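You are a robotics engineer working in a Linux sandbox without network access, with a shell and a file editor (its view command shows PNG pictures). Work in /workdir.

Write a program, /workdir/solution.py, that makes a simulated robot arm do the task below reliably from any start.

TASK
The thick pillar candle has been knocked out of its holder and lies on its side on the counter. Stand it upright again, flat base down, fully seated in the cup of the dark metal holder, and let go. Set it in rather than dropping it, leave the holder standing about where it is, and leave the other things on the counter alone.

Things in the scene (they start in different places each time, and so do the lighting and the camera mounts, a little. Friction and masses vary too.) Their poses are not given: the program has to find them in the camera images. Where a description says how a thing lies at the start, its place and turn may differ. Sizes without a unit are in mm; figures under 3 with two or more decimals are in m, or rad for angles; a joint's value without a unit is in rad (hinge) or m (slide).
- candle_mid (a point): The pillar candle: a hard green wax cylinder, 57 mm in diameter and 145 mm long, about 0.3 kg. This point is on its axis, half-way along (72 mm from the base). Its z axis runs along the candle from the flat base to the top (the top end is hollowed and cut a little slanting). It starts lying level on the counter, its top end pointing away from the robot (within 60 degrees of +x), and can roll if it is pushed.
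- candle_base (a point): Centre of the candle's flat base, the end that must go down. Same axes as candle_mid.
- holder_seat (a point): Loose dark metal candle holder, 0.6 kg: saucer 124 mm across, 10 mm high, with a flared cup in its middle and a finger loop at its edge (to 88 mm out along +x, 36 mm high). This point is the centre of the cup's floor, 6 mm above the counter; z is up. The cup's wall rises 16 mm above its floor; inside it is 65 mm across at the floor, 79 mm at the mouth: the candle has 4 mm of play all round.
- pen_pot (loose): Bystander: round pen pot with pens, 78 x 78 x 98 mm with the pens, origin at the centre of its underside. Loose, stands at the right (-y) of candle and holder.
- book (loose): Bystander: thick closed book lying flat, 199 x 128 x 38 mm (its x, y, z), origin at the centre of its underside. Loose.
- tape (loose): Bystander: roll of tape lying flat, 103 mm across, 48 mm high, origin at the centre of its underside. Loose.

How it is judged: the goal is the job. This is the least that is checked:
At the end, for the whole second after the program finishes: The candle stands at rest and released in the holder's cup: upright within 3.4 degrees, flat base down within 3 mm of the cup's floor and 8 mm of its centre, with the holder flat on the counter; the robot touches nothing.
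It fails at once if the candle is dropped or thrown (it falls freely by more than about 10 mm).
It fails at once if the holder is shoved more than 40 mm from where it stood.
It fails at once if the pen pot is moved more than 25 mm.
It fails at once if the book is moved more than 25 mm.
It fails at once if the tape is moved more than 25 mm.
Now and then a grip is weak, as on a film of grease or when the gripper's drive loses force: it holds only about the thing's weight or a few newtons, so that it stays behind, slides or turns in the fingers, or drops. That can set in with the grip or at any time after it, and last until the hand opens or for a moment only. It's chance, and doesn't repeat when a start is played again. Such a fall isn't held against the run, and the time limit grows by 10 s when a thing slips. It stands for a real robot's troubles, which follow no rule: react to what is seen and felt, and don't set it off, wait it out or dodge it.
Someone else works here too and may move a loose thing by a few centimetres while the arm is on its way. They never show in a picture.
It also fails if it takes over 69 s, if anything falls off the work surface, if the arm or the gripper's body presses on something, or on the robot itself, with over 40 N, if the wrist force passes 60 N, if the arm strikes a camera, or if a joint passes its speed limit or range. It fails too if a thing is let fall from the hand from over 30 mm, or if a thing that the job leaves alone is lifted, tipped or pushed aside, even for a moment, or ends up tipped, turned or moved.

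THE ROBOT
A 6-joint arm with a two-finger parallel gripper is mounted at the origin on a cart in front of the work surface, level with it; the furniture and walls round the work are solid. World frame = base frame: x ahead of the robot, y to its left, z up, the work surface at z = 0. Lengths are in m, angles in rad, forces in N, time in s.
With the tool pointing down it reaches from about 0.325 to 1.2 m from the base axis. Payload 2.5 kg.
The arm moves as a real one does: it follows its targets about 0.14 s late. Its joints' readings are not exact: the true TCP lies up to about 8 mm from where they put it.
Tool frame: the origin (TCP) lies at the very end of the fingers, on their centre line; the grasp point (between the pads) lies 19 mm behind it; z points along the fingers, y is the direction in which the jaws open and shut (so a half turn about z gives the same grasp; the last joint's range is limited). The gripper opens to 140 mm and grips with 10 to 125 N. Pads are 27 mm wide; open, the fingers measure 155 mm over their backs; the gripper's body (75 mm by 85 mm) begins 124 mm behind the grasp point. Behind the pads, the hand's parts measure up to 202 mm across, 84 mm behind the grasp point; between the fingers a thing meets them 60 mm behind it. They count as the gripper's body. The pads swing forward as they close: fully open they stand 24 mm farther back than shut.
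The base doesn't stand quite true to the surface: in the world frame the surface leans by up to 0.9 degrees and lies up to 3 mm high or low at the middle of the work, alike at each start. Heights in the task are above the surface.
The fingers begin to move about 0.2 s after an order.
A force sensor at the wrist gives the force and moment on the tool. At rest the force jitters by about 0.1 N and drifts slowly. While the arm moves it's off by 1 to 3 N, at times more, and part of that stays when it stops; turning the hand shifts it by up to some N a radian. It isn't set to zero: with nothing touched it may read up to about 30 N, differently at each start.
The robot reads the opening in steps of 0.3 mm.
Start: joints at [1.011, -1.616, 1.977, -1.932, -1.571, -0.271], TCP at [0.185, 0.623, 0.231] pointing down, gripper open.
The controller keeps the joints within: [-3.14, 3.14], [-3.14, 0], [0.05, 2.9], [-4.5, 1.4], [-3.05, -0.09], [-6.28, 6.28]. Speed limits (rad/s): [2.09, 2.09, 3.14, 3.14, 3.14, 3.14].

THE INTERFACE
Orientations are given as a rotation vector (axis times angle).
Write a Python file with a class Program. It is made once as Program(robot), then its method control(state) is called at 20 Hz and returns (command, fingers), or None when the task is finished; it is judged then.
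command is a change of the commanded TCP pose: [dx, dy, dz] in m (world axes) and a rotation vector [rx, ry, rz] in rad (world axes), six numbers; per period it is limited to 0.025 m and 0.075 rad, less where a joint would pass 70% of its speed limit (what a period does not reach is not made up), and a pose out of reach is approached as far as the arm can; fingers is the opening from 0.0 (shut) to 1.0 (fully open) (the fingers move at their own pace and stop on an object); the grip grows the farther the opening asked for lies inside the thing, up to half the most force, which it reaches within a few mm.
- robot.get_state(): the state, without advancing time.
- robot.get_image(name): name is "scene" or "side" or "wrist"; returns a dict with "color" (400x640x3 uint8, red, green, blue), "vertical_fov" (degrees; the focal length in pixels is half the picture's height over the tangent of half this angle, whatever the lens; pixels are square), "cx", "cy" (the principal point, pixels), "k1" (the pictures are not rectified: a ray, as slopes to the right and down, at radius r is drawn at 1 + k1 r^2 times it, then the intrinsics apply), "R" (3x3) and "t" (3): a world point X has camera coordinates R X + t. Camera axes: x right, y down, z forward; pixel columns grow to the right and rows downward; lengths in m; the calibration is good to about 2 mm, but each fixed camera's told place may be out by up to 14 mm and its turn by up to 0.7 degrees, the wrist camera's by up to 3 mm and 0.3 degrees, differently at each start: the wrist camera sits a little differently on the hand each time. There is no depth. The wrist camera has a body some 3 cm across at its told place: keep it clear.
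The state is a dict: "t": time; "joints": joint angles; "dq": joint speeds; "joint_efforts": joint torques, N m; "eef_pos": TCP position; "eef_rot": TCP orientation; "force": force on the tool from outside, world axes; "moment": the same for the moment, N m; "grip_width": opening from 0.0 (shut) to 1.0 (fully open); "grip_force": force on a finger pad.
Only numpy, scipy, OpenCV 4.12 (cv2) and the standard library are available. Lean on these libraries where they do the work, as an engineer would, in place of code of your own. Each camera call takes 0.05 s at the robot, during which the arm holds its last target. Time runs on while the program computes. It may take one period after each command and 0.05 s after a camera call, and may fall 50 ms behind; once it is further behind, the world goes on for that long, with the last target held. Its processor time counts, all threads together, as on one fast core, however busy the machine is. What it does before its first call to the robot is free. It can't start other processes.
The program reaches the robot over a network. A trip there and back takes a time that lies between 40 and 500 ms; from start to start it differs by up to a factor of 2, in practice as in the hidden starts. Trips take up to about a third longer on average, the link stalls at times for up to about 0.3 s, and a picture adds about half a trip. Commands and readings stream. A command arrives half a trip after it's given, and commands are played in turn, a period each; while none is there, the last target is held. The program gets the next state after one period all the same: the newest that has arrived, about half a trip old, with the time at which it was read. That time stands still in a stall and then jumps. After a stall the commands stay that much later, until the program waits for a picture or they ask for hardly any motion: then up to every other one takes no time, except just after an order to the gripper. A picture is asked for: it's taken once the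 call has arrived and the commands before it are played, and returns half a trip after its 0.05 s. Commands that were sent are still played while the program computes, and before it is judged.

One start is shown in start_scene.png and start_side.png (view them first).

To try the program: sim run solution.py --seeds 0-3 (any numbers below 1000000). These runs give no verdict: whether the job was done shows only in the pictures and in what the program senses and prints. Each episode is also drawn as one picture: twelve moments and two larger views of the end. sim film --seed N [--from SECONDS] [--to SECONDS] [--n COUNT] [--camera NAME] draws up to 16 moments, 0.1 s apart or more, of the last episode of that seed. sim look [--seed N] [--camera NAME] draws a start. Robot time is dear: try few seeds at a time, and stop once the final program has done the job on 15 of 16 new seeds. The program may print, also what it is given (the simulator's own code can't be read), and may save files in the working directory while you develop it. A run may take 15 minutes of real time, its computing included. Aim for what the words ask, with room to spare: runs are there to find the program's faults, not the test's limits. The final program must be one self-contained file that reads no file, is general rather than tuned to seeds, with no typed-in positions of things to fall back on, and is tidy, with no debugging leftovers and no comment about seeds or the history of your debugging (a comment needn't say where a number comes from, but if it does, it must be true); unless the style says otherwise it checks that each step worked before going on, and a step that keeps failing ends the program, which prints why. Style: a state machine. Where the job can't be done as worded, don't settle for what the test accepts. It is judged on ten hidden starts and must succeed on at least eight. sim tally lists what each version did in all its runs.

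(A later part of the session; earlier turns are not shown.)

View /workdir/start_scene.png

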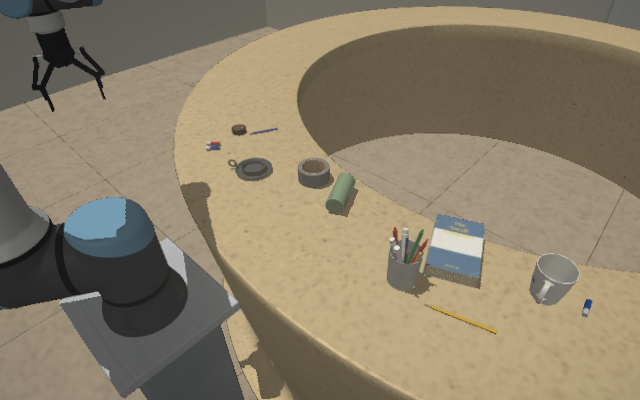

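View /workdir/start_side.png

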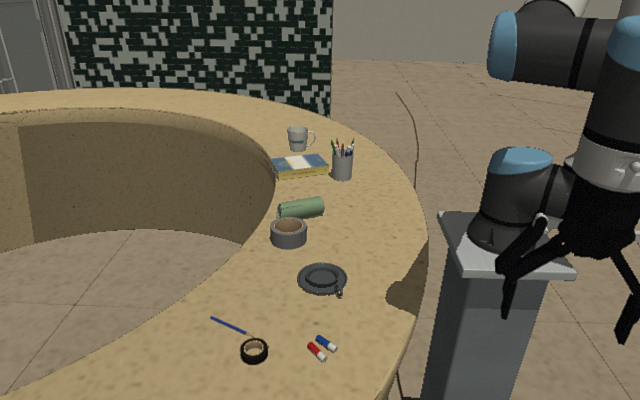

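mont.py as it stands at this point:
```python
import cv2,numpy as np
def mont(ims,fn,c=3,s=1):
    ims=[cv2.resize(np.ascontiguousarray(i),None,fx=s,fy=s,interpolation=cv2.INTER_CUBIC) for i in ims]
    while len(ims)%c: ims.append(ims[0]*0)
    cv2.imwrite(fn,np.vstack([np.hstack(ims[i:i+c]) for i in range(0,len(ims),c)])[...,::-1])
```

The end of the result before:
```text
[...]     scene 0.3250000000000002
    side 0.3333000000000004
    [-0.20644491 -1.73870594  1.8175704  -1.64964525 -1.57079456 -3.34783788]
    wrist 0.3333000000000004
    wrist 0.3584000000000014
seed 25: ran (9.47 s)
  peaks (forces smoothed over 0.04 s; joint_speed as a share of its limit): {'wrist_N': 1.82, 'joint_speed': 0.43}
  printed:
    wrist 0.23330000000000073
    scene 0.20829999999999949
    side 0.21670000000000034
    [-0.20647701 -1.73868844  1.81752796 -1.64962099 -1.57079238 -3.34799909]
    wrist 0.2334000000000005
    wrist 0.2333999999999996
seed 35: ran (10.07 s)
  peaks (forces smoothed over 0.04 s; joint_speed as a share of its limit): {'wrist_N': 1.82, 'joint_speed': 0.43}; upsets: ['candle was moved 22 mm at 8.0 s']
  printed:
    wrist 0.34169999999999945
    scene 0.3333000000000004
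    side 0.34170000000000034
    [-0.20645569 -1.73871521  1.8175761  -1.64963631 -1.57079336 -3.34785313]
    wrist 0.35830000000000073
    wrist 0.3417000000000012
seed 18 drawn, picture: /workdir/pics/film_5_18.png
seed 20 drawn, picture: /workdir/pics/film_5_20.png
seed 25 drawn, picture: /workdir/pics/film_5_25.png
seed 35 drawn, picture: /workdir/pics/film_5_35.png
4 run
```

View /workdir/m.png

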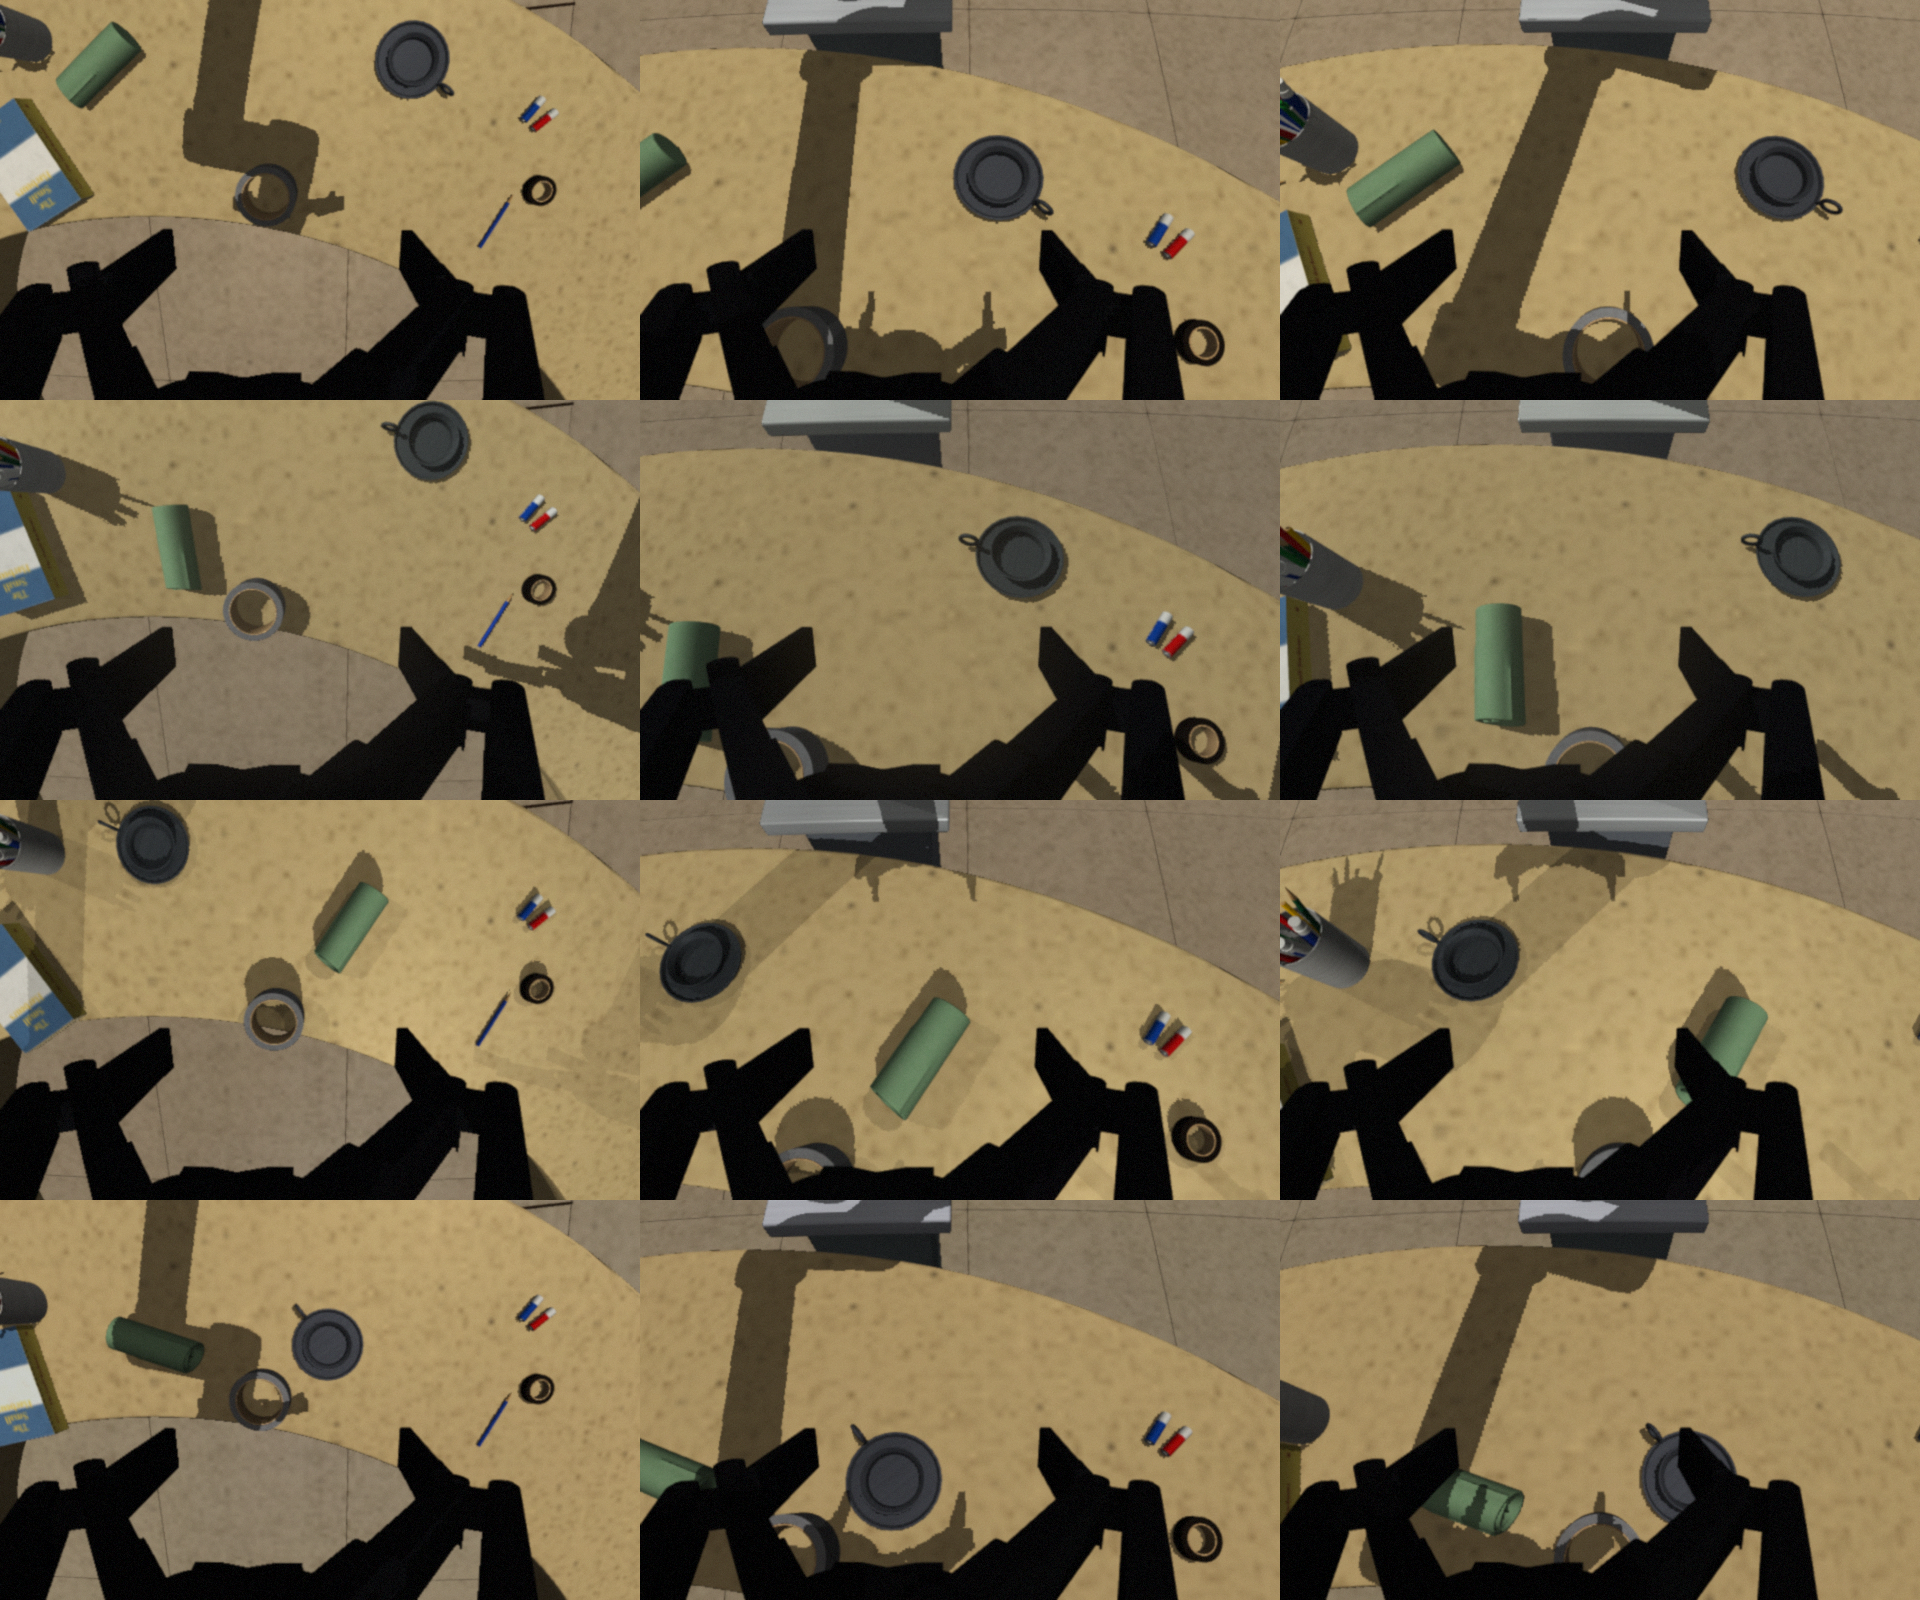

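```bash
cd /workdir; cat > t1.py <<'E'
import pickle,glob;from mont import *
D=[pickle.load(open(f,'rb'))[1] for f in sorted(glob.glob('data/sv*'))]
P=pickle.load(open(sorted(glob.glob('data/probe*'))[-1],'rb'))[1]
cr=lambda im,x,y:im[1]['color'][y-70:y+70,x-80:x+80]
o=[cr(D[0][4],125,178),cr(D[1][4],220,262),cr(D[2][3],280,258),cr(D[3][4],190,300),cr(D[0][3],365,180),cr(D[1][3],375,158),cr(D[2][4],195,158),cr(D[3][3],255,280),cr(P[3],350,245),cr(P[4],305,85),cr(P[4],305,225),cr(D[3][0],160,145)]
mont(o,'m.png',4,3)
o=[]
for im in [D[0][0],D[1][0],D[2][0],D[3][0],P[4]]:
    c=cv2.GaussianBlur(im[1]['color'].astype(np.float32),(0,0),.8); s=c.sum(2)+10
    m=np.median(c[:200].reshape(-1,3),0); print(m, c[390,50],c[385,250])
    n=c/m*m.mean(); s=n.sum(2)+10
    g=(n[...,1]-n[...,0])/s; b=(n[...,2]-n[...,1])/s
    o+=[im[1]['color']]+[cv2.applyColorMap(np.clip(x*800+40,0,255).astype(np.uint8),cv2.COLORMAP_TURBO)[...,::-1] for x in (g,b)]
mont(o,'m2.png')
E
python3 t1.py
```

View /workdir/m.png

View /workdir/m2.png

```text
[171.27191 147.78     99.54848] [144.77553  127.332275 102.38808 ] [3.685844  3.6573718 3.122737 ]
[159.59253 140.40735  97.65591] [136.20213 122.36138 100.72077] [12.967934 11.381193  8.903913]
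[170.6003  148.26978 100.80773] [135.24739 119.1215   96.87857] [2.6892157 1.2672093 3.5992038]
[174.67084 149.58105 102.02763] [124.64575  113.61048   90.906006] [4.996219 2.60392  4.525573]
[147.00806 134.01169 106.66979] [139.90958  126.905846 107.88916 ] [6.0161314 4.7677116 5.2683916]
```

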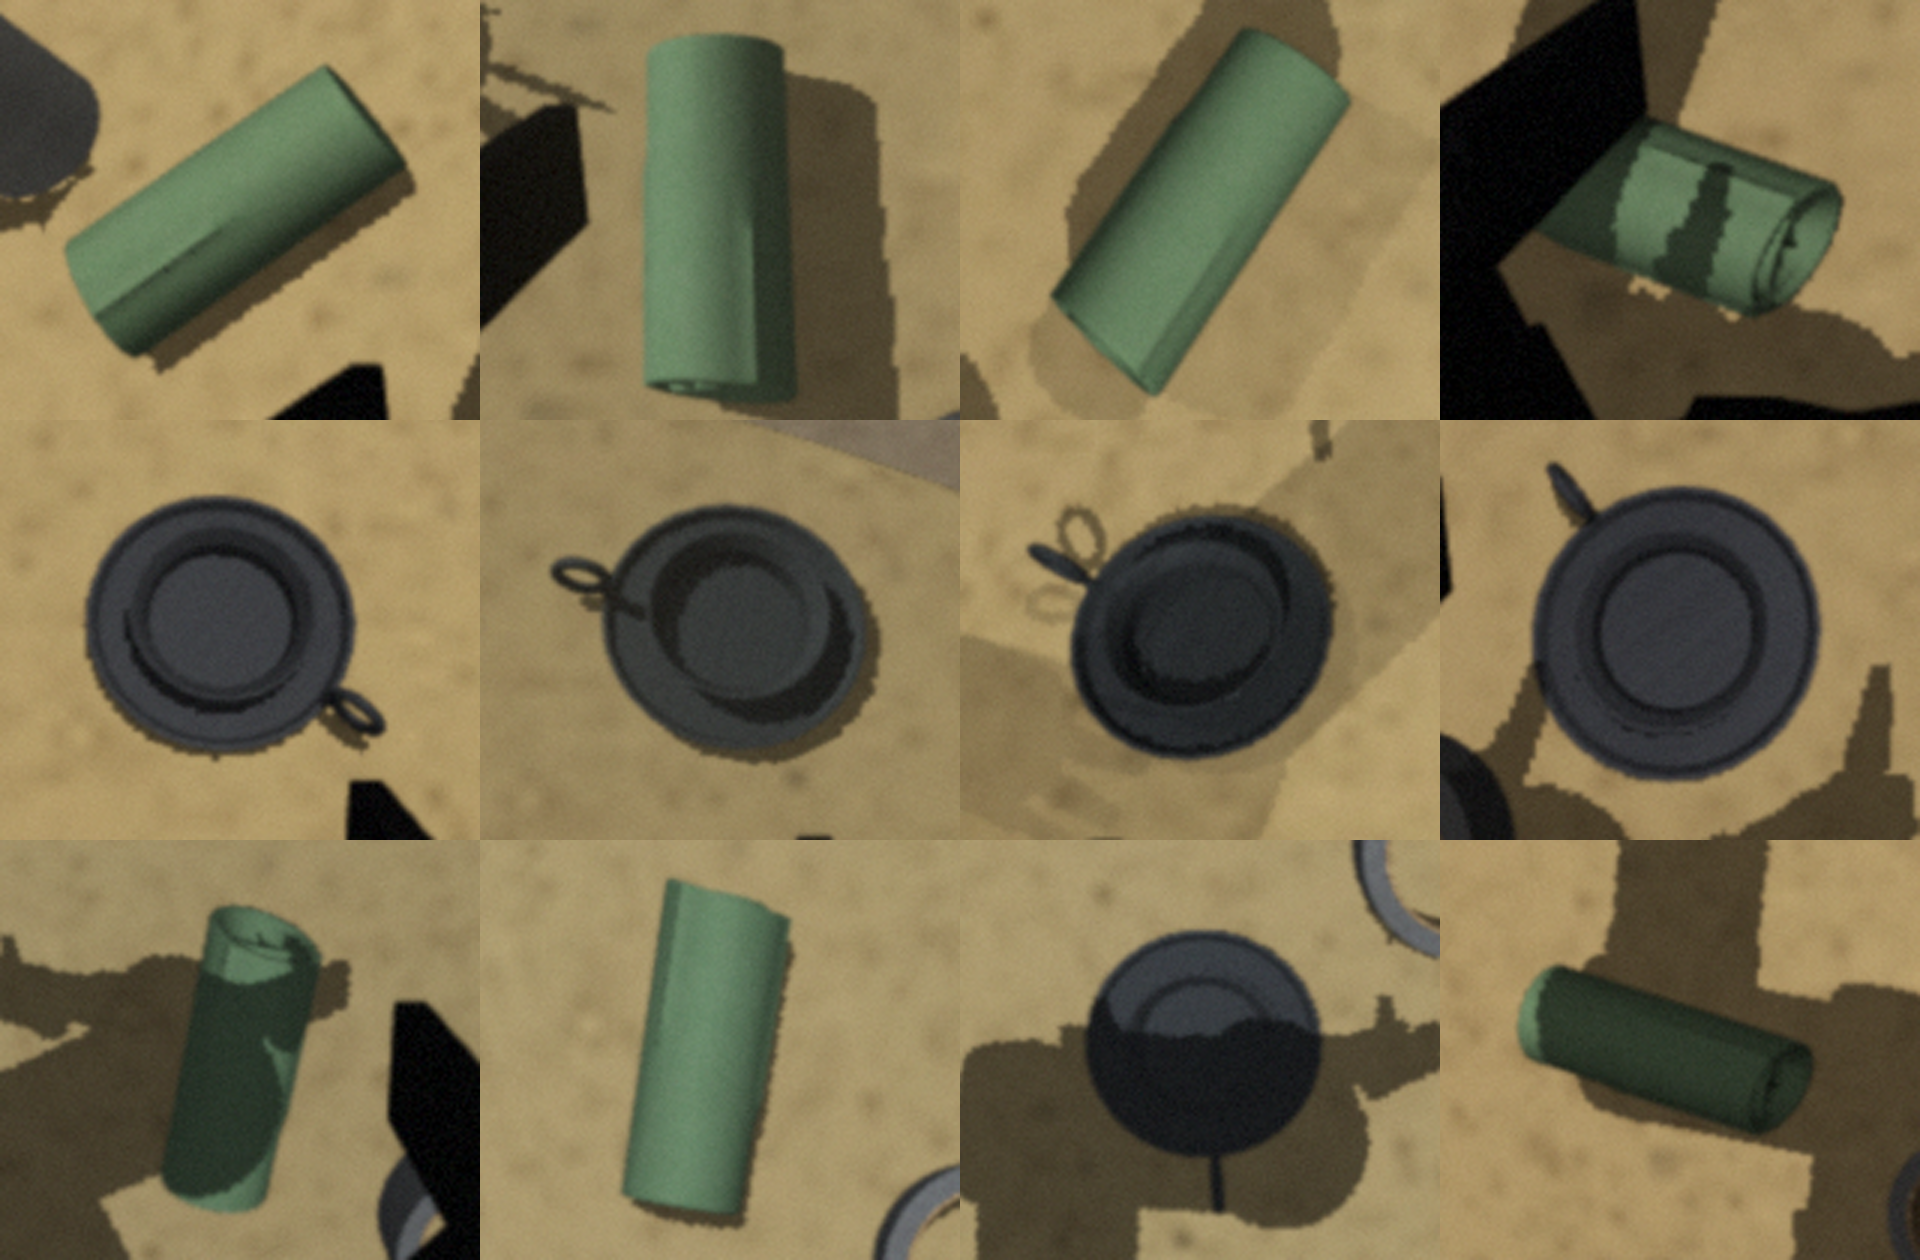

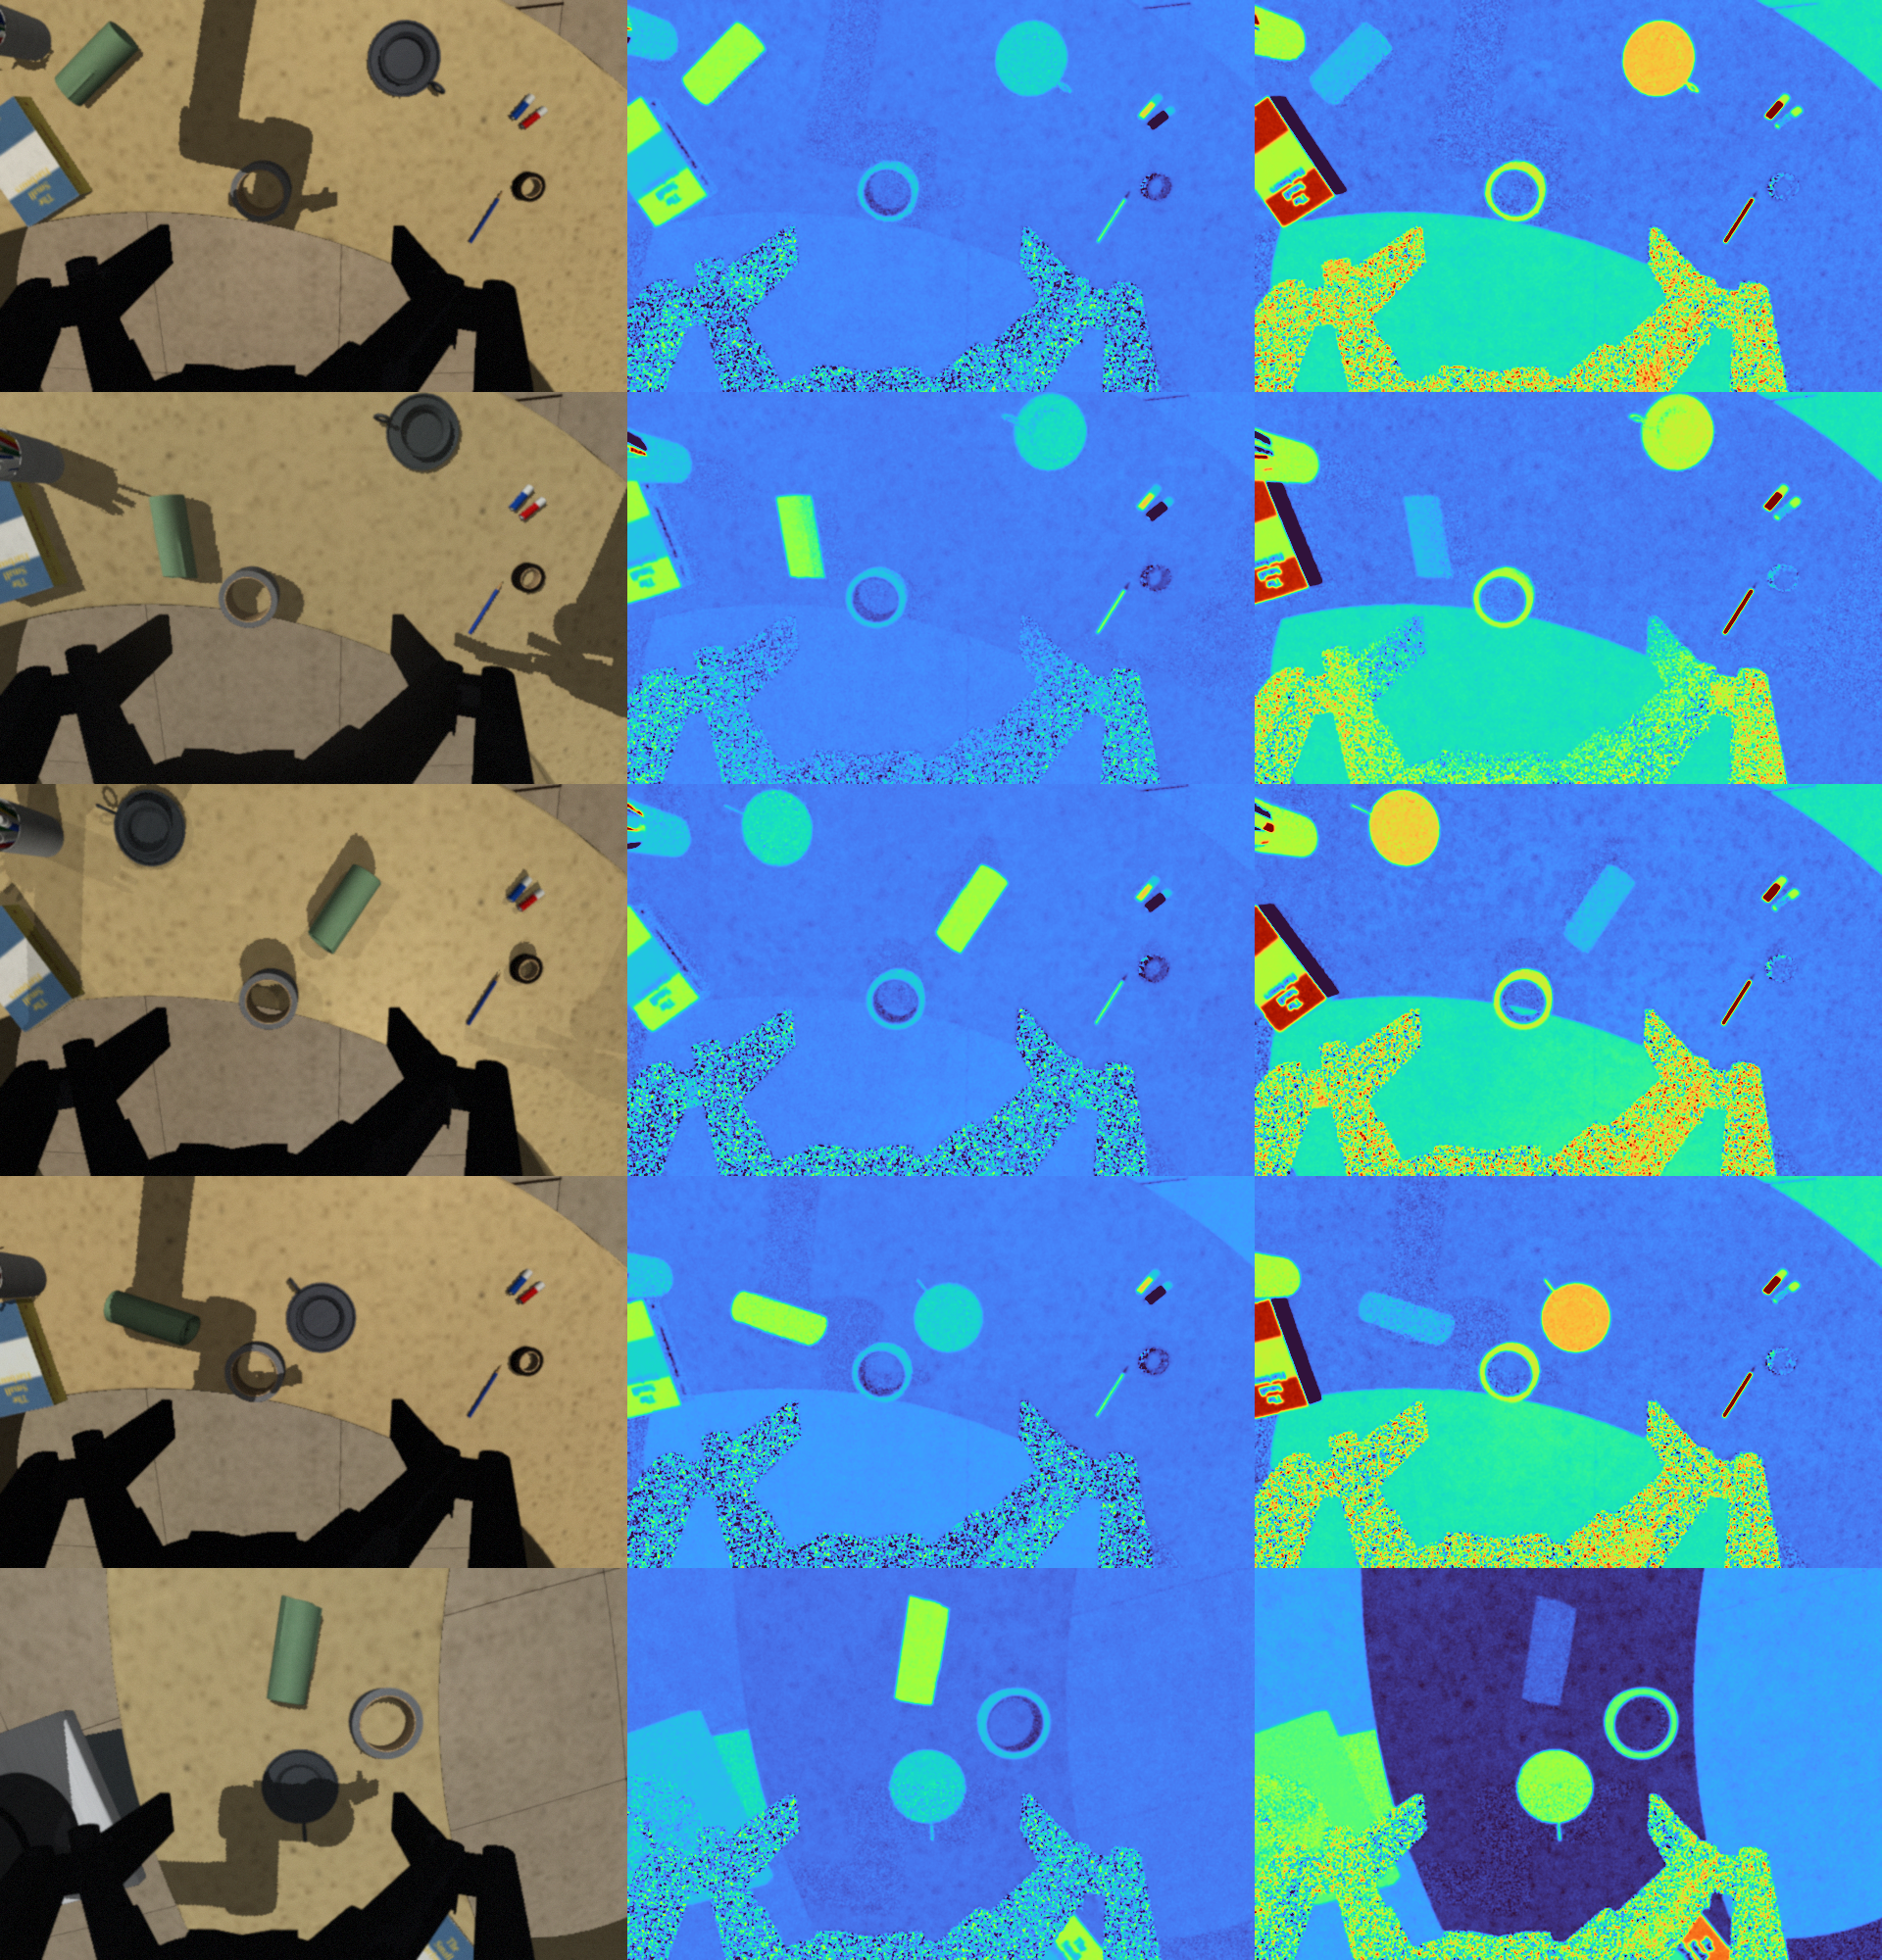

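```bash
cd /workdir; cat > p1.py <<'E'
"""Stand a fallen pillar candle back in its holder.

The hand grips the candle at a slant, so that it stays clear of the counter both
when the candle lies and when it stands, and so that the wrist camera sees the
candle's base and the holder in one picture while setting it in.
"""
from collections import namedtuple

import cv2
import numpy as np
from scipy.ndimage import map_coordinates
from scipy.optimize import least_squares
from scipy.spatial.transform import Rotation, Slerp

cv2.setNumThreads(1)

UP = np.array([0.0, 0.0, 1.0])

# Sizes of the things (m).
CANDLE_R, CANDLE_L = 0.0285, 0.145
SAUCER_R, SAUCER_H, SEAT_H, CUP_H = 0.062, 0.010, 0.006, 0.022
LOOP_REACH, LOOP_H = 0.088, 0.036
TAPE_R, TAPE_H = 0.0515, 0.048
POT_R, POT_H = 0.039, 0.098
PENS_R, PENS_H = 0.065, 0.185
BOOK_H = 0.038

# The region in front of the robot that is searched, as a top-down map.
CELL = 0.003
MAP_X, MAP_Y = np.meshgrid(np.arange(0.2, 0.9, CELL), np.arange(-0.6, 0.7, CELL), indexing="ij")

Candle = namedtuple("Candle", "mid axis")   # axis runs from the base to the top
Pose = namedtuple("Pose", "pos rot")        # position and rotation matrix


def unit(v):
    return v / np.linalg.norm(v, axis=-1, keepdims=True)


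def angle_between(a, b):
    return np.arccos(np.clip(a @ b, -1.0, 1.0))


def across(axis):
    """Two unit vectors square to the axis and to each other."""
    u = unit(np.cross(axis, np.eye(3)[np.argmin(np.abs(axis))]))
    return u, np.cross(axis, u)


def circle(centre, axis, radius, count=48):
    u, v = across(axis)
    angle = np.linspace(0, 2 * np.pi, count, endpoint=False)[:, None]
    return centre + radius * (np.cos(angle) * u + np.sin(angle) * v)


def base_of(candle):
    return candle.mid - candle.axis * CANDLE_L / 2


def to_world(candle, pose):
    return Candle(pose.pos + pose.rot @ candle.mid, pose.rot @ candle.axis)


def to_tool(candle, pose):
    return Candle(pose.rot.T @ (candle.mid - pose.pos), pose.rot.T @ candle.axis)


def candle_shape(candle, count=48):
    rim = circle(base_of(candle), candle.axis, CANDLE_R, count)
    return np.vstack([rim, rim + candle.axis * CANDLE_L])


def holder_shape(foot):
    return np.vstack([circle(foot + UP * SAUCER_H, UP, SAUCER_R),
                      circle(foot, UP, SAUCER_FOOT_R)])

SAUCER_FOOT_R = 0.05

# ---------------------------------------------------------------- vision

def opened(mask, size):
    kernel = cv2.getStructuringElement(cv2.MORPH_ELLIPSE, (size, size))
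    return cv2.morphologyEx(mask.astype(np.uint8), cv2.MORPH_OPEN, kernel) > 0


def grown(mask, size):
    return cv2.dilate(mask.astype(np.uint8), np.ones((size, size), np.uint8)) > 0


def largest_blob(mask):
    count, labels, stats, _ = cv2.connectedComponentsWithStats(mask.astype(np.uint8))
    if count < 2:
        return np.zeros_like(mask)
    return labels == 1 + np.argmax(stats[1:, cv2.CC_STAT_AREA])


class Picture:
    """A camera image, split by hue relative to the counter so that shadows drop out."""

    def __init__(self, image, on_wrist, counter_colour=None):
        rgb = image["color"].astype(np.float32)
        self.size = rgb.shape[:2]
        self.R, self.t, self.k1 = np.asarray(image["R"]), np.asarray(image["t"]), image["k1"]
        self.eye = -self.R.T @ self.t
        self.focal = self.size[0] / 2 / np.tan(np.radians(image["vertical_fov"]) / 2)
        self.centre = np.array([image["cx"], image["cy"]])
        self.on_wrist = on_wrist
        self.counter_colour = self.median_colour(rgb) if counter_colour is None else counter_colour

        red, green, blue = cv2.split(rgb / self.counter_colour)
        self.light = (red + green + blue) / 3
        self.green = green - 0.81 * red - 0.19 * blue   # nil on the counter and on grey things
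        self.blue = blue - (red + green) / 2            # nil on the counter
        light, green, blue = (cv2.GaussianBlur(x, (0, 0), 1.0)
                              for x in (self.light, self.green, self.blue))
        green, blue = green / (light + 0.02), blue / (light + 0.02)

        self.hand = opened(light < 0.105, 5)
        if on_wrist:
            self.hand[:self.size[0] // 2] = False
        lit = ~self.hand & (light > 0.06)
        self.wax = opened(lit & (green > 0.16) & (blue < 0.5), 5)
        self.grey = lit & (blue > 0.33) & (green < 0.1)
        self.cover = lit & (blue > 0.7) & (green > 0.08)
        self.counter = lit & (np.abs(blue) < 0.12) & (np.abs(green) < 0.07)

    def median_colour(self, rgb):
        """The prevailing colour of the surface in the middle of the searched region."""
        middle = (np.abs(MAP_X - MAP_X.mean()) < 0.15) & (np.abs(MAP_Y - MAP_Y.mean()) < 0.3)
        colours = self.from_above(rgb, 0.0)[middle]
        return np.median(colours[colours[:, 1] > 30], axis=0)

    def slopes(self, points):
        local = points @ self.R.T + self.t
        return local[..., :2] / np.maximum(local[..., 2:], 0.02)

    def pixels(self, points):
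        slope = np.clip(self.slopes(points), -1.5, 1.5)
        stretch = 1 + self.k1 * (slope[..., :1] ** 2 + slope[..., 1:] ** 2)
        return self.centre + self.focal * slope * stretch

    def undistort(self, pixels):
        matrix = np.array([[self.focal, 0, self.centre[0]], [0, self.focal, self.centre[1]], [0, 0, 1]])
        return cv2.undistortPoints(np.asarray(pixels, float).reshape(-1, 1, 2), matrix,
                                   np.array([self.k1, 0, 0, 0])).reshape(-1, 2)

    def on_plane(self, pixel, height):
        ray = self.R.T @ np.append(self.undistort(pixel)[0], 1.0)
        return self.eye + ray * (height - self.eye[2]) / ray[2]

    def from_above(self, layer, height):
        """The layer as it falls on the map at the given height."""
        grid = np.dstack([MAP_X, MAP_Y, np.full_like(MAP_X, height)])
        return cv2.remap(layer.astype(np.float32), self.pixels(grid).astype(np.float32),
                         None, cv2.INTER_LINEAR)

    def silhouette(self, points):
        mask = np.zeros(self.size, np.uint8)
        cv2.fillConvexPoly(mask, cv2.convexHull(np.round(self.pixels(points)).astype(np.int32)), 1)
        return mask > 0

    def outline(self, mask, layer, beyond):
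        """Sub-pixel edge points of a mask, as ray slopes, where `beyond` lies outside it."""
        contours, _ = cv2.findContours(mask.astype(np.uint8), cv2.RETR_EXTERNAL, cv2.CHAIN_APPROX_NONE)
        chains = [c[:, 0].astype(float) for c in contours if len(c) > 24]
        if not chains:
            return np.empty((0, 2))
        points = np.vstack(chains)[::2]
        along = np.vstack([np.roll(c, -4, 0) - np.roll(c, 4, 0) for c in chains])[::2]
        along = unit(along + 1e-6)
        outward = along[:, ::-1] * [-1, 1]

        def sample(image, spots, order):
            return map_coordinates(image, [spots[..., 1], spots[..., 0]], order=order)

        steps = np.arange(-4, 5.01, 0.5)
        line = points[:, None] + steps[:, None] * outward[:, None]
        profile = sum(sample(layer, line + k * along[:, None], 1) for k in range(-2, 3))
        fall = profile[:, :-2] - profile[:, 2:]
        weight = np.maximum(fall - 0.5 * fall.max(axis=1, keepdims=True), 0) + 1e-9
        points = points + outward * (weight @ steps[1:-1] / weight.sum(axis=1))[:, None]
        keep = sample(beyond.astype(np.uint8), points + 4 * outward, 0) > 0
        return self.undistort(points[keep]) if keep.any() else np.empty((0, 2))

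    def misfit(self, edge, shape):
        """Signed distance (pixels) of edge points from the outline of a convex shape."""
        corners = self.slopes(shape)
        corners = corners[cv2.convexHull(corners.astype(np.float32), returnPoints=False)[:, 0]]
        side = np.roll(corners, -1, axis=0) - corners
        normal = unit(side[:, ::-1] * [1, -1] + 1e-12)
        return self.focal * (edge @ normal.T - (corners * normal).sum(axis=1)).max(axis=1)


def robust(residual, scale):
    """Residuals whose squares give the Cauchy loss, so they can sit beside plain priors."""
    return np.sign(residual) * np.sqrt(np.log1p((residual / scale) ** 2))


def fit_candle(pictures, guesses, prior):
    """Fit the cylinder to the green outline; returns it and how well it covers the green.

    prior(candle) gives residuals, in standard deviations, for what else is known.
    """
    blobs = []
    for picture in pictures:
        near = np.any([picture.silhouette(candle_shape(g, 12)) for g in guesses], axis=0)
        _, labels = cv2.connectedComponents(picture.wax.astype(np.uint8))
        touched = np.bincount(labels[grown(near, 21)], minlength=labels.max() + 1)
        touched[0] = 0
        blobs.append((touched > max(40, 0.1 * touched.max()))[labels])
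    edges = [p.outline(blob, p.green, ~grown(p.hand, 5)) for p, blob in zip(pictures, blobs)]
    if min(len(edge) for edge in edges) < 20:
        return None, 0.0

    def solve(guess, scale, stride, rounds):
        u, v = across(guess.axis)

        def candle(x):
            return Candle(guess.mid + 0.01 * x[:3], unit(guess.axis + 0.1 * (x[3] * u + x[4] * v)))

        def residuals(x):
            shape = candle_shape(candle(x), 48 // min(stride, 2))
            return np.concatenate([robust(p.misfit(edge[::stride], shape), scale)
                                   for p, edge in zip(pictures, edges)] + [prior(candle(x))])

        result = least_squares(residuals, np.zeros(5), max_nfev=rounds, ftol=1e-3, xtol=1e-3)
        return result.cost, candle(result.x)

    _, best = min((solve(guess, 8.0, 4, 12) for guess in guesses), key=lambda r: r[0])
    _, best = solve(best, 2.0, 2, 10)
    _, best = solve(best, 0.8, 1, 12)
    overlaps = []
    for picture, blob in zip(pictures, blobs):
        model = picture.silhouette(candle_shape(best)) & ~picture.hand
        overlaps.append((model & blob).sum() / max((model | blob).sum(), 1))
    return best, min(overlaps)


def ring_share(layer, inner, outer, facing=None):
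    """For each map cell, the mean of the layer over a ring (or the third of it facing one way)."""
    reach = int(outer / CELL) + 1
    x, y = np.mgrid[-reach:reach + 1, -reach:reach + 1] * CELL
    radius = np.hypot(x, y)
    ring = (radius >= inner) & (radius <= outer)
    if facing is not None:
        ring &= x * facing[0] + y * facing[1] > 0.5 * radius
    return cv2.filter2D(layer, -1, (ring / ring.sum()).astype(np.float32), borderType=cv2.BORDER_CONSTANT)


def best_cell(score, threshold, near=None):
    if near is not None:
        score = np.where(np.hypot(MAP_X - near[0], MAP_Y - near[1]) < 0.08, score, -1)
    index = np.argmax(score)
    return np.array([MAP_X.flat[index], MAP_Y.flat[index]]) if score.flat[index] > threshold else None


def find_holder(picture, known=None):
    """The centre of the holder's underside, or None. Parts of it may be hidden."""
    level = 0.0 if known is None else known[2]
    grey = picture.from_above(picture.grey, level + SAUCER_H)
    counter = picture.from_above(picture.counter, level + SAUCER_H)
    score = (ring_share(grey - counter, 0.045, 0.059) + ring_share(counter - grey, 0.066, 0.076)
             - 2 * ring_share(counter, 0.0, 0.04))
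    spot = best_cell(score, 1.0 if known is None else 0.5, known)
    if spot is None:
        return None
    foot = np.append(spot, level)
    region = picture.silhouette(circle(foot + UP * SAUCER_H, UP, SAUCER_R + 0.015))
    edge = picture.outline(opened(picture.grey & region, 5), picture.blue, picture.counter)
    if len(edge) < 30:
        return None
    for scale in (3.0, 0.6):
        foot = least_squares(
            lambda x: np.append(robust(picture.misfit(edge, holder_shape(x)), scale), (x[2] - level) / 0.004),
            foot, x_scale=0.01, max_nfev=15, ftol=1e-4).x
    on_rim = np.abs(picture.misfit(edge, holder_shape(foot))) < 1.2
    return foot if on_rim.sum() >= 30 and on_rim.mean() > 0.5 else None


def find_loop(picture, foot):
    """Where the holder's finger loop is, or None."""
    radius = np.hypot(MAP_X - foot[0], MAP_Y - foot[1])
    band = (radius > SAUCER_R + 0.008) & (radius < LOOP_REACH)
    hits = band & (picture.from_above(picture.blue / (picture.light + 0.02), foot[2] + LOOP_H / 2) > 0.2)
    return hits


def find_tape(picture, near=None):
    grey, counter = (picture.from_above(m, TAPE_H) for m in (picture.grey, picture.counter))
    score = (ring_share(grey - counter, 0.042, 0.049) - ring_share(grey, 0.0, 0.034)
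             - 0.5 * ring_share(grey, 0.055, 0.062))
    return best_cell(score, 0.45, near)


def find_pot(picture, holder, near=None):
    grey = picture.grey & ~picture.silhouette(holder_shape(holder))
    facing = UP[[0, 2]] if near is None else unit(picture.eye[:2] - near)
    score = (ring_share(picture.from_above(grey, 0.0), 0.0, POT_R - 0.003)
             + ring_share(picture.from_above(grey, POT_H / 3), 0.0, POT_R - 0.003)
             + ring_share(picture.from_above(picture.counter, 0.0), POT_R + 0.003, POT_R + 0.012, facing))
    return best_cell(score, 2.2, near)


def find_book(picture):
    """Points spread over the visible part of the book's cover."""
    cells = np.argwhere(opened(picture.from_above(picture.cover, BOOK_H) > 0.5, 7))
    if len(cells) < 100:
        return np.empty((0, 2))
    corners = cv2.boxPoints(cv2.minAreaRect(cells.astype(np.float32))) * CELL + [MAP_X[0, 0], MAP_Y[0, 0]]
    a, b = (g.reshape(-1, 1) for g in np.meshgrid(*2 * [np.linspace(0.06, 0.94, 6)]))
    return corners[0] + a * (corners[1] - corners[0]) + b * (corners[3] - corners[0])


def lying_prior(level):
    return lambda c: np.array([(c.mid[2] - level - CANDLE_R) / 0.003, c.axis[2] / 0.005])


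def level_axes(count):
    return [np.array([np.cos(a), np.sin(a), 0.0]) for a in np.arange(count) * np.pi / count - np.pi / 2]


def green_spot(picture):
    """Rough place of the candle, taken to be lying, or None."""
    blob = largest_blob(opened(picture.wax, 9))
    if blob.sum() < 150:
        return None
    return picture.on_plane(np.argwhere(blob).mean(axis=0)[::-1], CANDLE_R)
E
cat > t2.py <<'E'
import pickle,glob,time;from mont import *
from p1 import *
np.set_printoptions(precision=4,suppress=True,linewidth=150)
D=[pickle.load(open(f,'rb'))[1] for f in sorted(glob.glob('data/sv*'))]+[pickle.load(open(sorted(glob.glob('data/probe*'))[-1],'rb'))[1][3:6]]
o=[]
def draw(im,P,pts,c):
    for p in P.pixels(pts): cv2.circle(im,(int(round(p[0])),int(round(p[1]))),0,c,-1)
for ims in D:
    col=None;h0=None;print()
    for n,im,st in ims:
        if n!='wrist': continue
        t=time.process_time();P=Picture(im,True,col); col=P.counter_colour; t1=time.process_time()
        v=im['color'].copy()
        h=find_holder(P,h0); t2=time.process_time()
        if h0 is None:h0=h
        s=green_spot(P); c,q=fit_candle([P],[Candle(s,a) for a in level_axes(4)],lying_prior(0)); t3=time.process_time()
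        tp=find_tape(P); pot=find_pot(P,h0) if h0 is not None else None; b=find_book(P)
        print(h,c,round(q,2),tp,pot,np.diff([t,t1,t2,t3,time.process_time()]))
        if h is not None: draw(v,P,holder_shape(h),(255,0,0))
        if c: draw(v,P,candle_shape(c),(255,0,255))
        if tp is not None: draw(v,P,circle(np.r_[tp,TAPE_H],UP,TAPE_R),(0,255,255))
        if pot is not None: draw(v,P,np.vstack([circle(np.r_[pot,z],UP,r) for z,r in((0,POT_R),(POT_H,POT_R),(PENS_H,PENS_R))]),(0,255,255))
        if len(b): draw(v,P,np.c_[b,np.full(len(b),BOOK_H)],(255,0,0))
        o.append(v)
mont(o,'m.png')
E
OMP_NUM_THREADS=1 python3 t2.py
```

View /workdir/m.png

```text

[ 0.43    0.2236 -0.0007] Candle(mid=array([ 0.4373, -0.3014,  0.0243]), axis=array([ 0.624 , -0.7814, -0.0008])) 0.86 [ 0.653 -0.021] [ 0.383 -0.432] [0.0747 0.1185 0.2931 0.1902]
[0.4312 0.2233 0.0024] Candle(mid=array([ 0.4398, -0.3013,  0.027 ]), axis=array([ 0.6333, -0.7739, -0.0002])) 0.88 None None [0.0263 0.1026 0.2515 0.1189]
[0.4302 0.2241 0.0011] Candle(mid=array([ 0.4385, -0.2999,  0.0254]), axis=array([ 0.6308, -0.776 ,  0.0011])) 0.89 [ 0.653 -0.021] [ 0.383 -0.432] [0.0093 0.0716 0.1891 0.0882]

[ 0.3991  0.2543 -0.0023] Candle(mid=array([ 0.577 , -0.1727,  0.0277]), axis=array([0.9959, 0.0899, 0.0003])) 0.83 [ 0.68  -0.042] [ 0.44  -0.414] [0.0267 0.0639 0.1804 0.114 ]
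[ 0.3989  0.255  -0.0012] Candle(mid=array([ 0.5786, -0.1715,  0.0292]), axis=array([0.9957, 0.093 , 0.0006])) 0.88 None None [0.01   0.0708 0.1291 0.0875]
[0.3979 0.2553 0.0001] Candle(mid=array([ 0.555 , -0.1541,  0.029 ]), axis=array([0.9957, 0.0926, 0.0046])) 0.89 None [ 0.44  -0.411] [0.0092 0.081  0.1285 0.0875]

[ 0.4048 -0.2078  0.0036] Candle(mid=array([0.5428, 0.1188, 0.0252]), axis=array([ 0.8301, -0.5576,  0.0012])) 0.9 [ 0.698 -0.009] [ 0.407 -0.411] [0.0215 0.059  0.1959 0.126 ]
[ 0.4071 -0.2063  0.0028] Candle(mid=array([0.5442, 0.1197, 0.0282]), axis=array([ 0.8341, -0.5516,  0.0024])) 0.88 None None [0.0115 0.074  0.174  0.0885]
[ 0.4047 -0.206   0.0017] Candle(mid=array([0.5424, 0.1217, 0.0258]), axis=array([ 0.8335, -0.5525,  0.0009])) 0.85 None [ 0.407 -0.408] [0.0084 0.063  0.1469 0.089 ]

[ 0.5714  0.0831 -0.0062] Candle(mid=array([ 0.5699, -0.2104,  0.0242]), axis=array([-0.3205, -0.9472, -0.0017])) 0.87 [ 0.662 -0.033] [ 0.491 -0.456] [0.0212 0.0639 0.1795 0.0963]
[ 0.5704  0.0848 -0.0032] Candle(mid=array([ 0.568 , -0.2149,  0.0286]), axis=array([-0.3115, -0.9502, -0.    ])) 0.93 None None [0.0081 0.0628 0.1364 0.106 ]
[ 0.5684  0.086  -0.0037] Candle(mid=array([ 0.5906, -0.2018,  0.0324]), axis=array([0.3112, 0.9503, 0.0001])) 0.91 None [ 0.488 -0.453] [0.0125 0.0797 0.1383 0.0883]

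[ 0.4784 -0.0772 -0.0013] Candle(mid=array([0.532 , 0.1244, 0.0292]), axis=array([-0.4537, -0.8912, -0.0012])) 0.9 None None [0.0254 0.0574 0.1424 0.0886]
[ 0.4759 -0.0744  0.0013] Candle(mid=array([0.5251, 0.1165, 0.0298]), axis=array([0.4512, 0.8924, 0.0015])) 0.87 [ 0.629 -0.009] None [0.009  0.0615 0.1734 0.0978]
Traceback (most recent call last):
  File "/workdir/t2.py", line 16, in <module>
    s=green_spot(P); c,q=fit_candle([P],[Candle(s,a) for a in level_axes(4)],lying_prior(0)); t3=time.process_time()
                         ~~~~~~~~~~^^^^^^^^^^^^^^^^^^^^^^^^^^^^^^^^^^^^^^^^^^^^^^^^^^^^^^^^^
  File "/workdir/p1.py", line 206, in fit_candle
    near = np.any([picture.silhouette(candle_shape(g, 12)) for g in guesses], axis=0)
                                      ~~~~~~~~~~~~^^^^^^^
  File "/workdir/p1.py", line 69, in candle_shape
    rim = circle(base_of(candle), candle.axis, CANDLE_R, count)
                 ~~~~~~~^^^^^^^^
  File "/workdir/p1.py", line 57, in base_of
    return candle.mid - candle.axis * CANDLE_L / 2
           ~~~~~~~~~~~^~~~~~~~~~~~~~~~~~~~~~~~~~~~
TypeError: unsupported operand type(s) for -: 'NoneType' and 'float'
```

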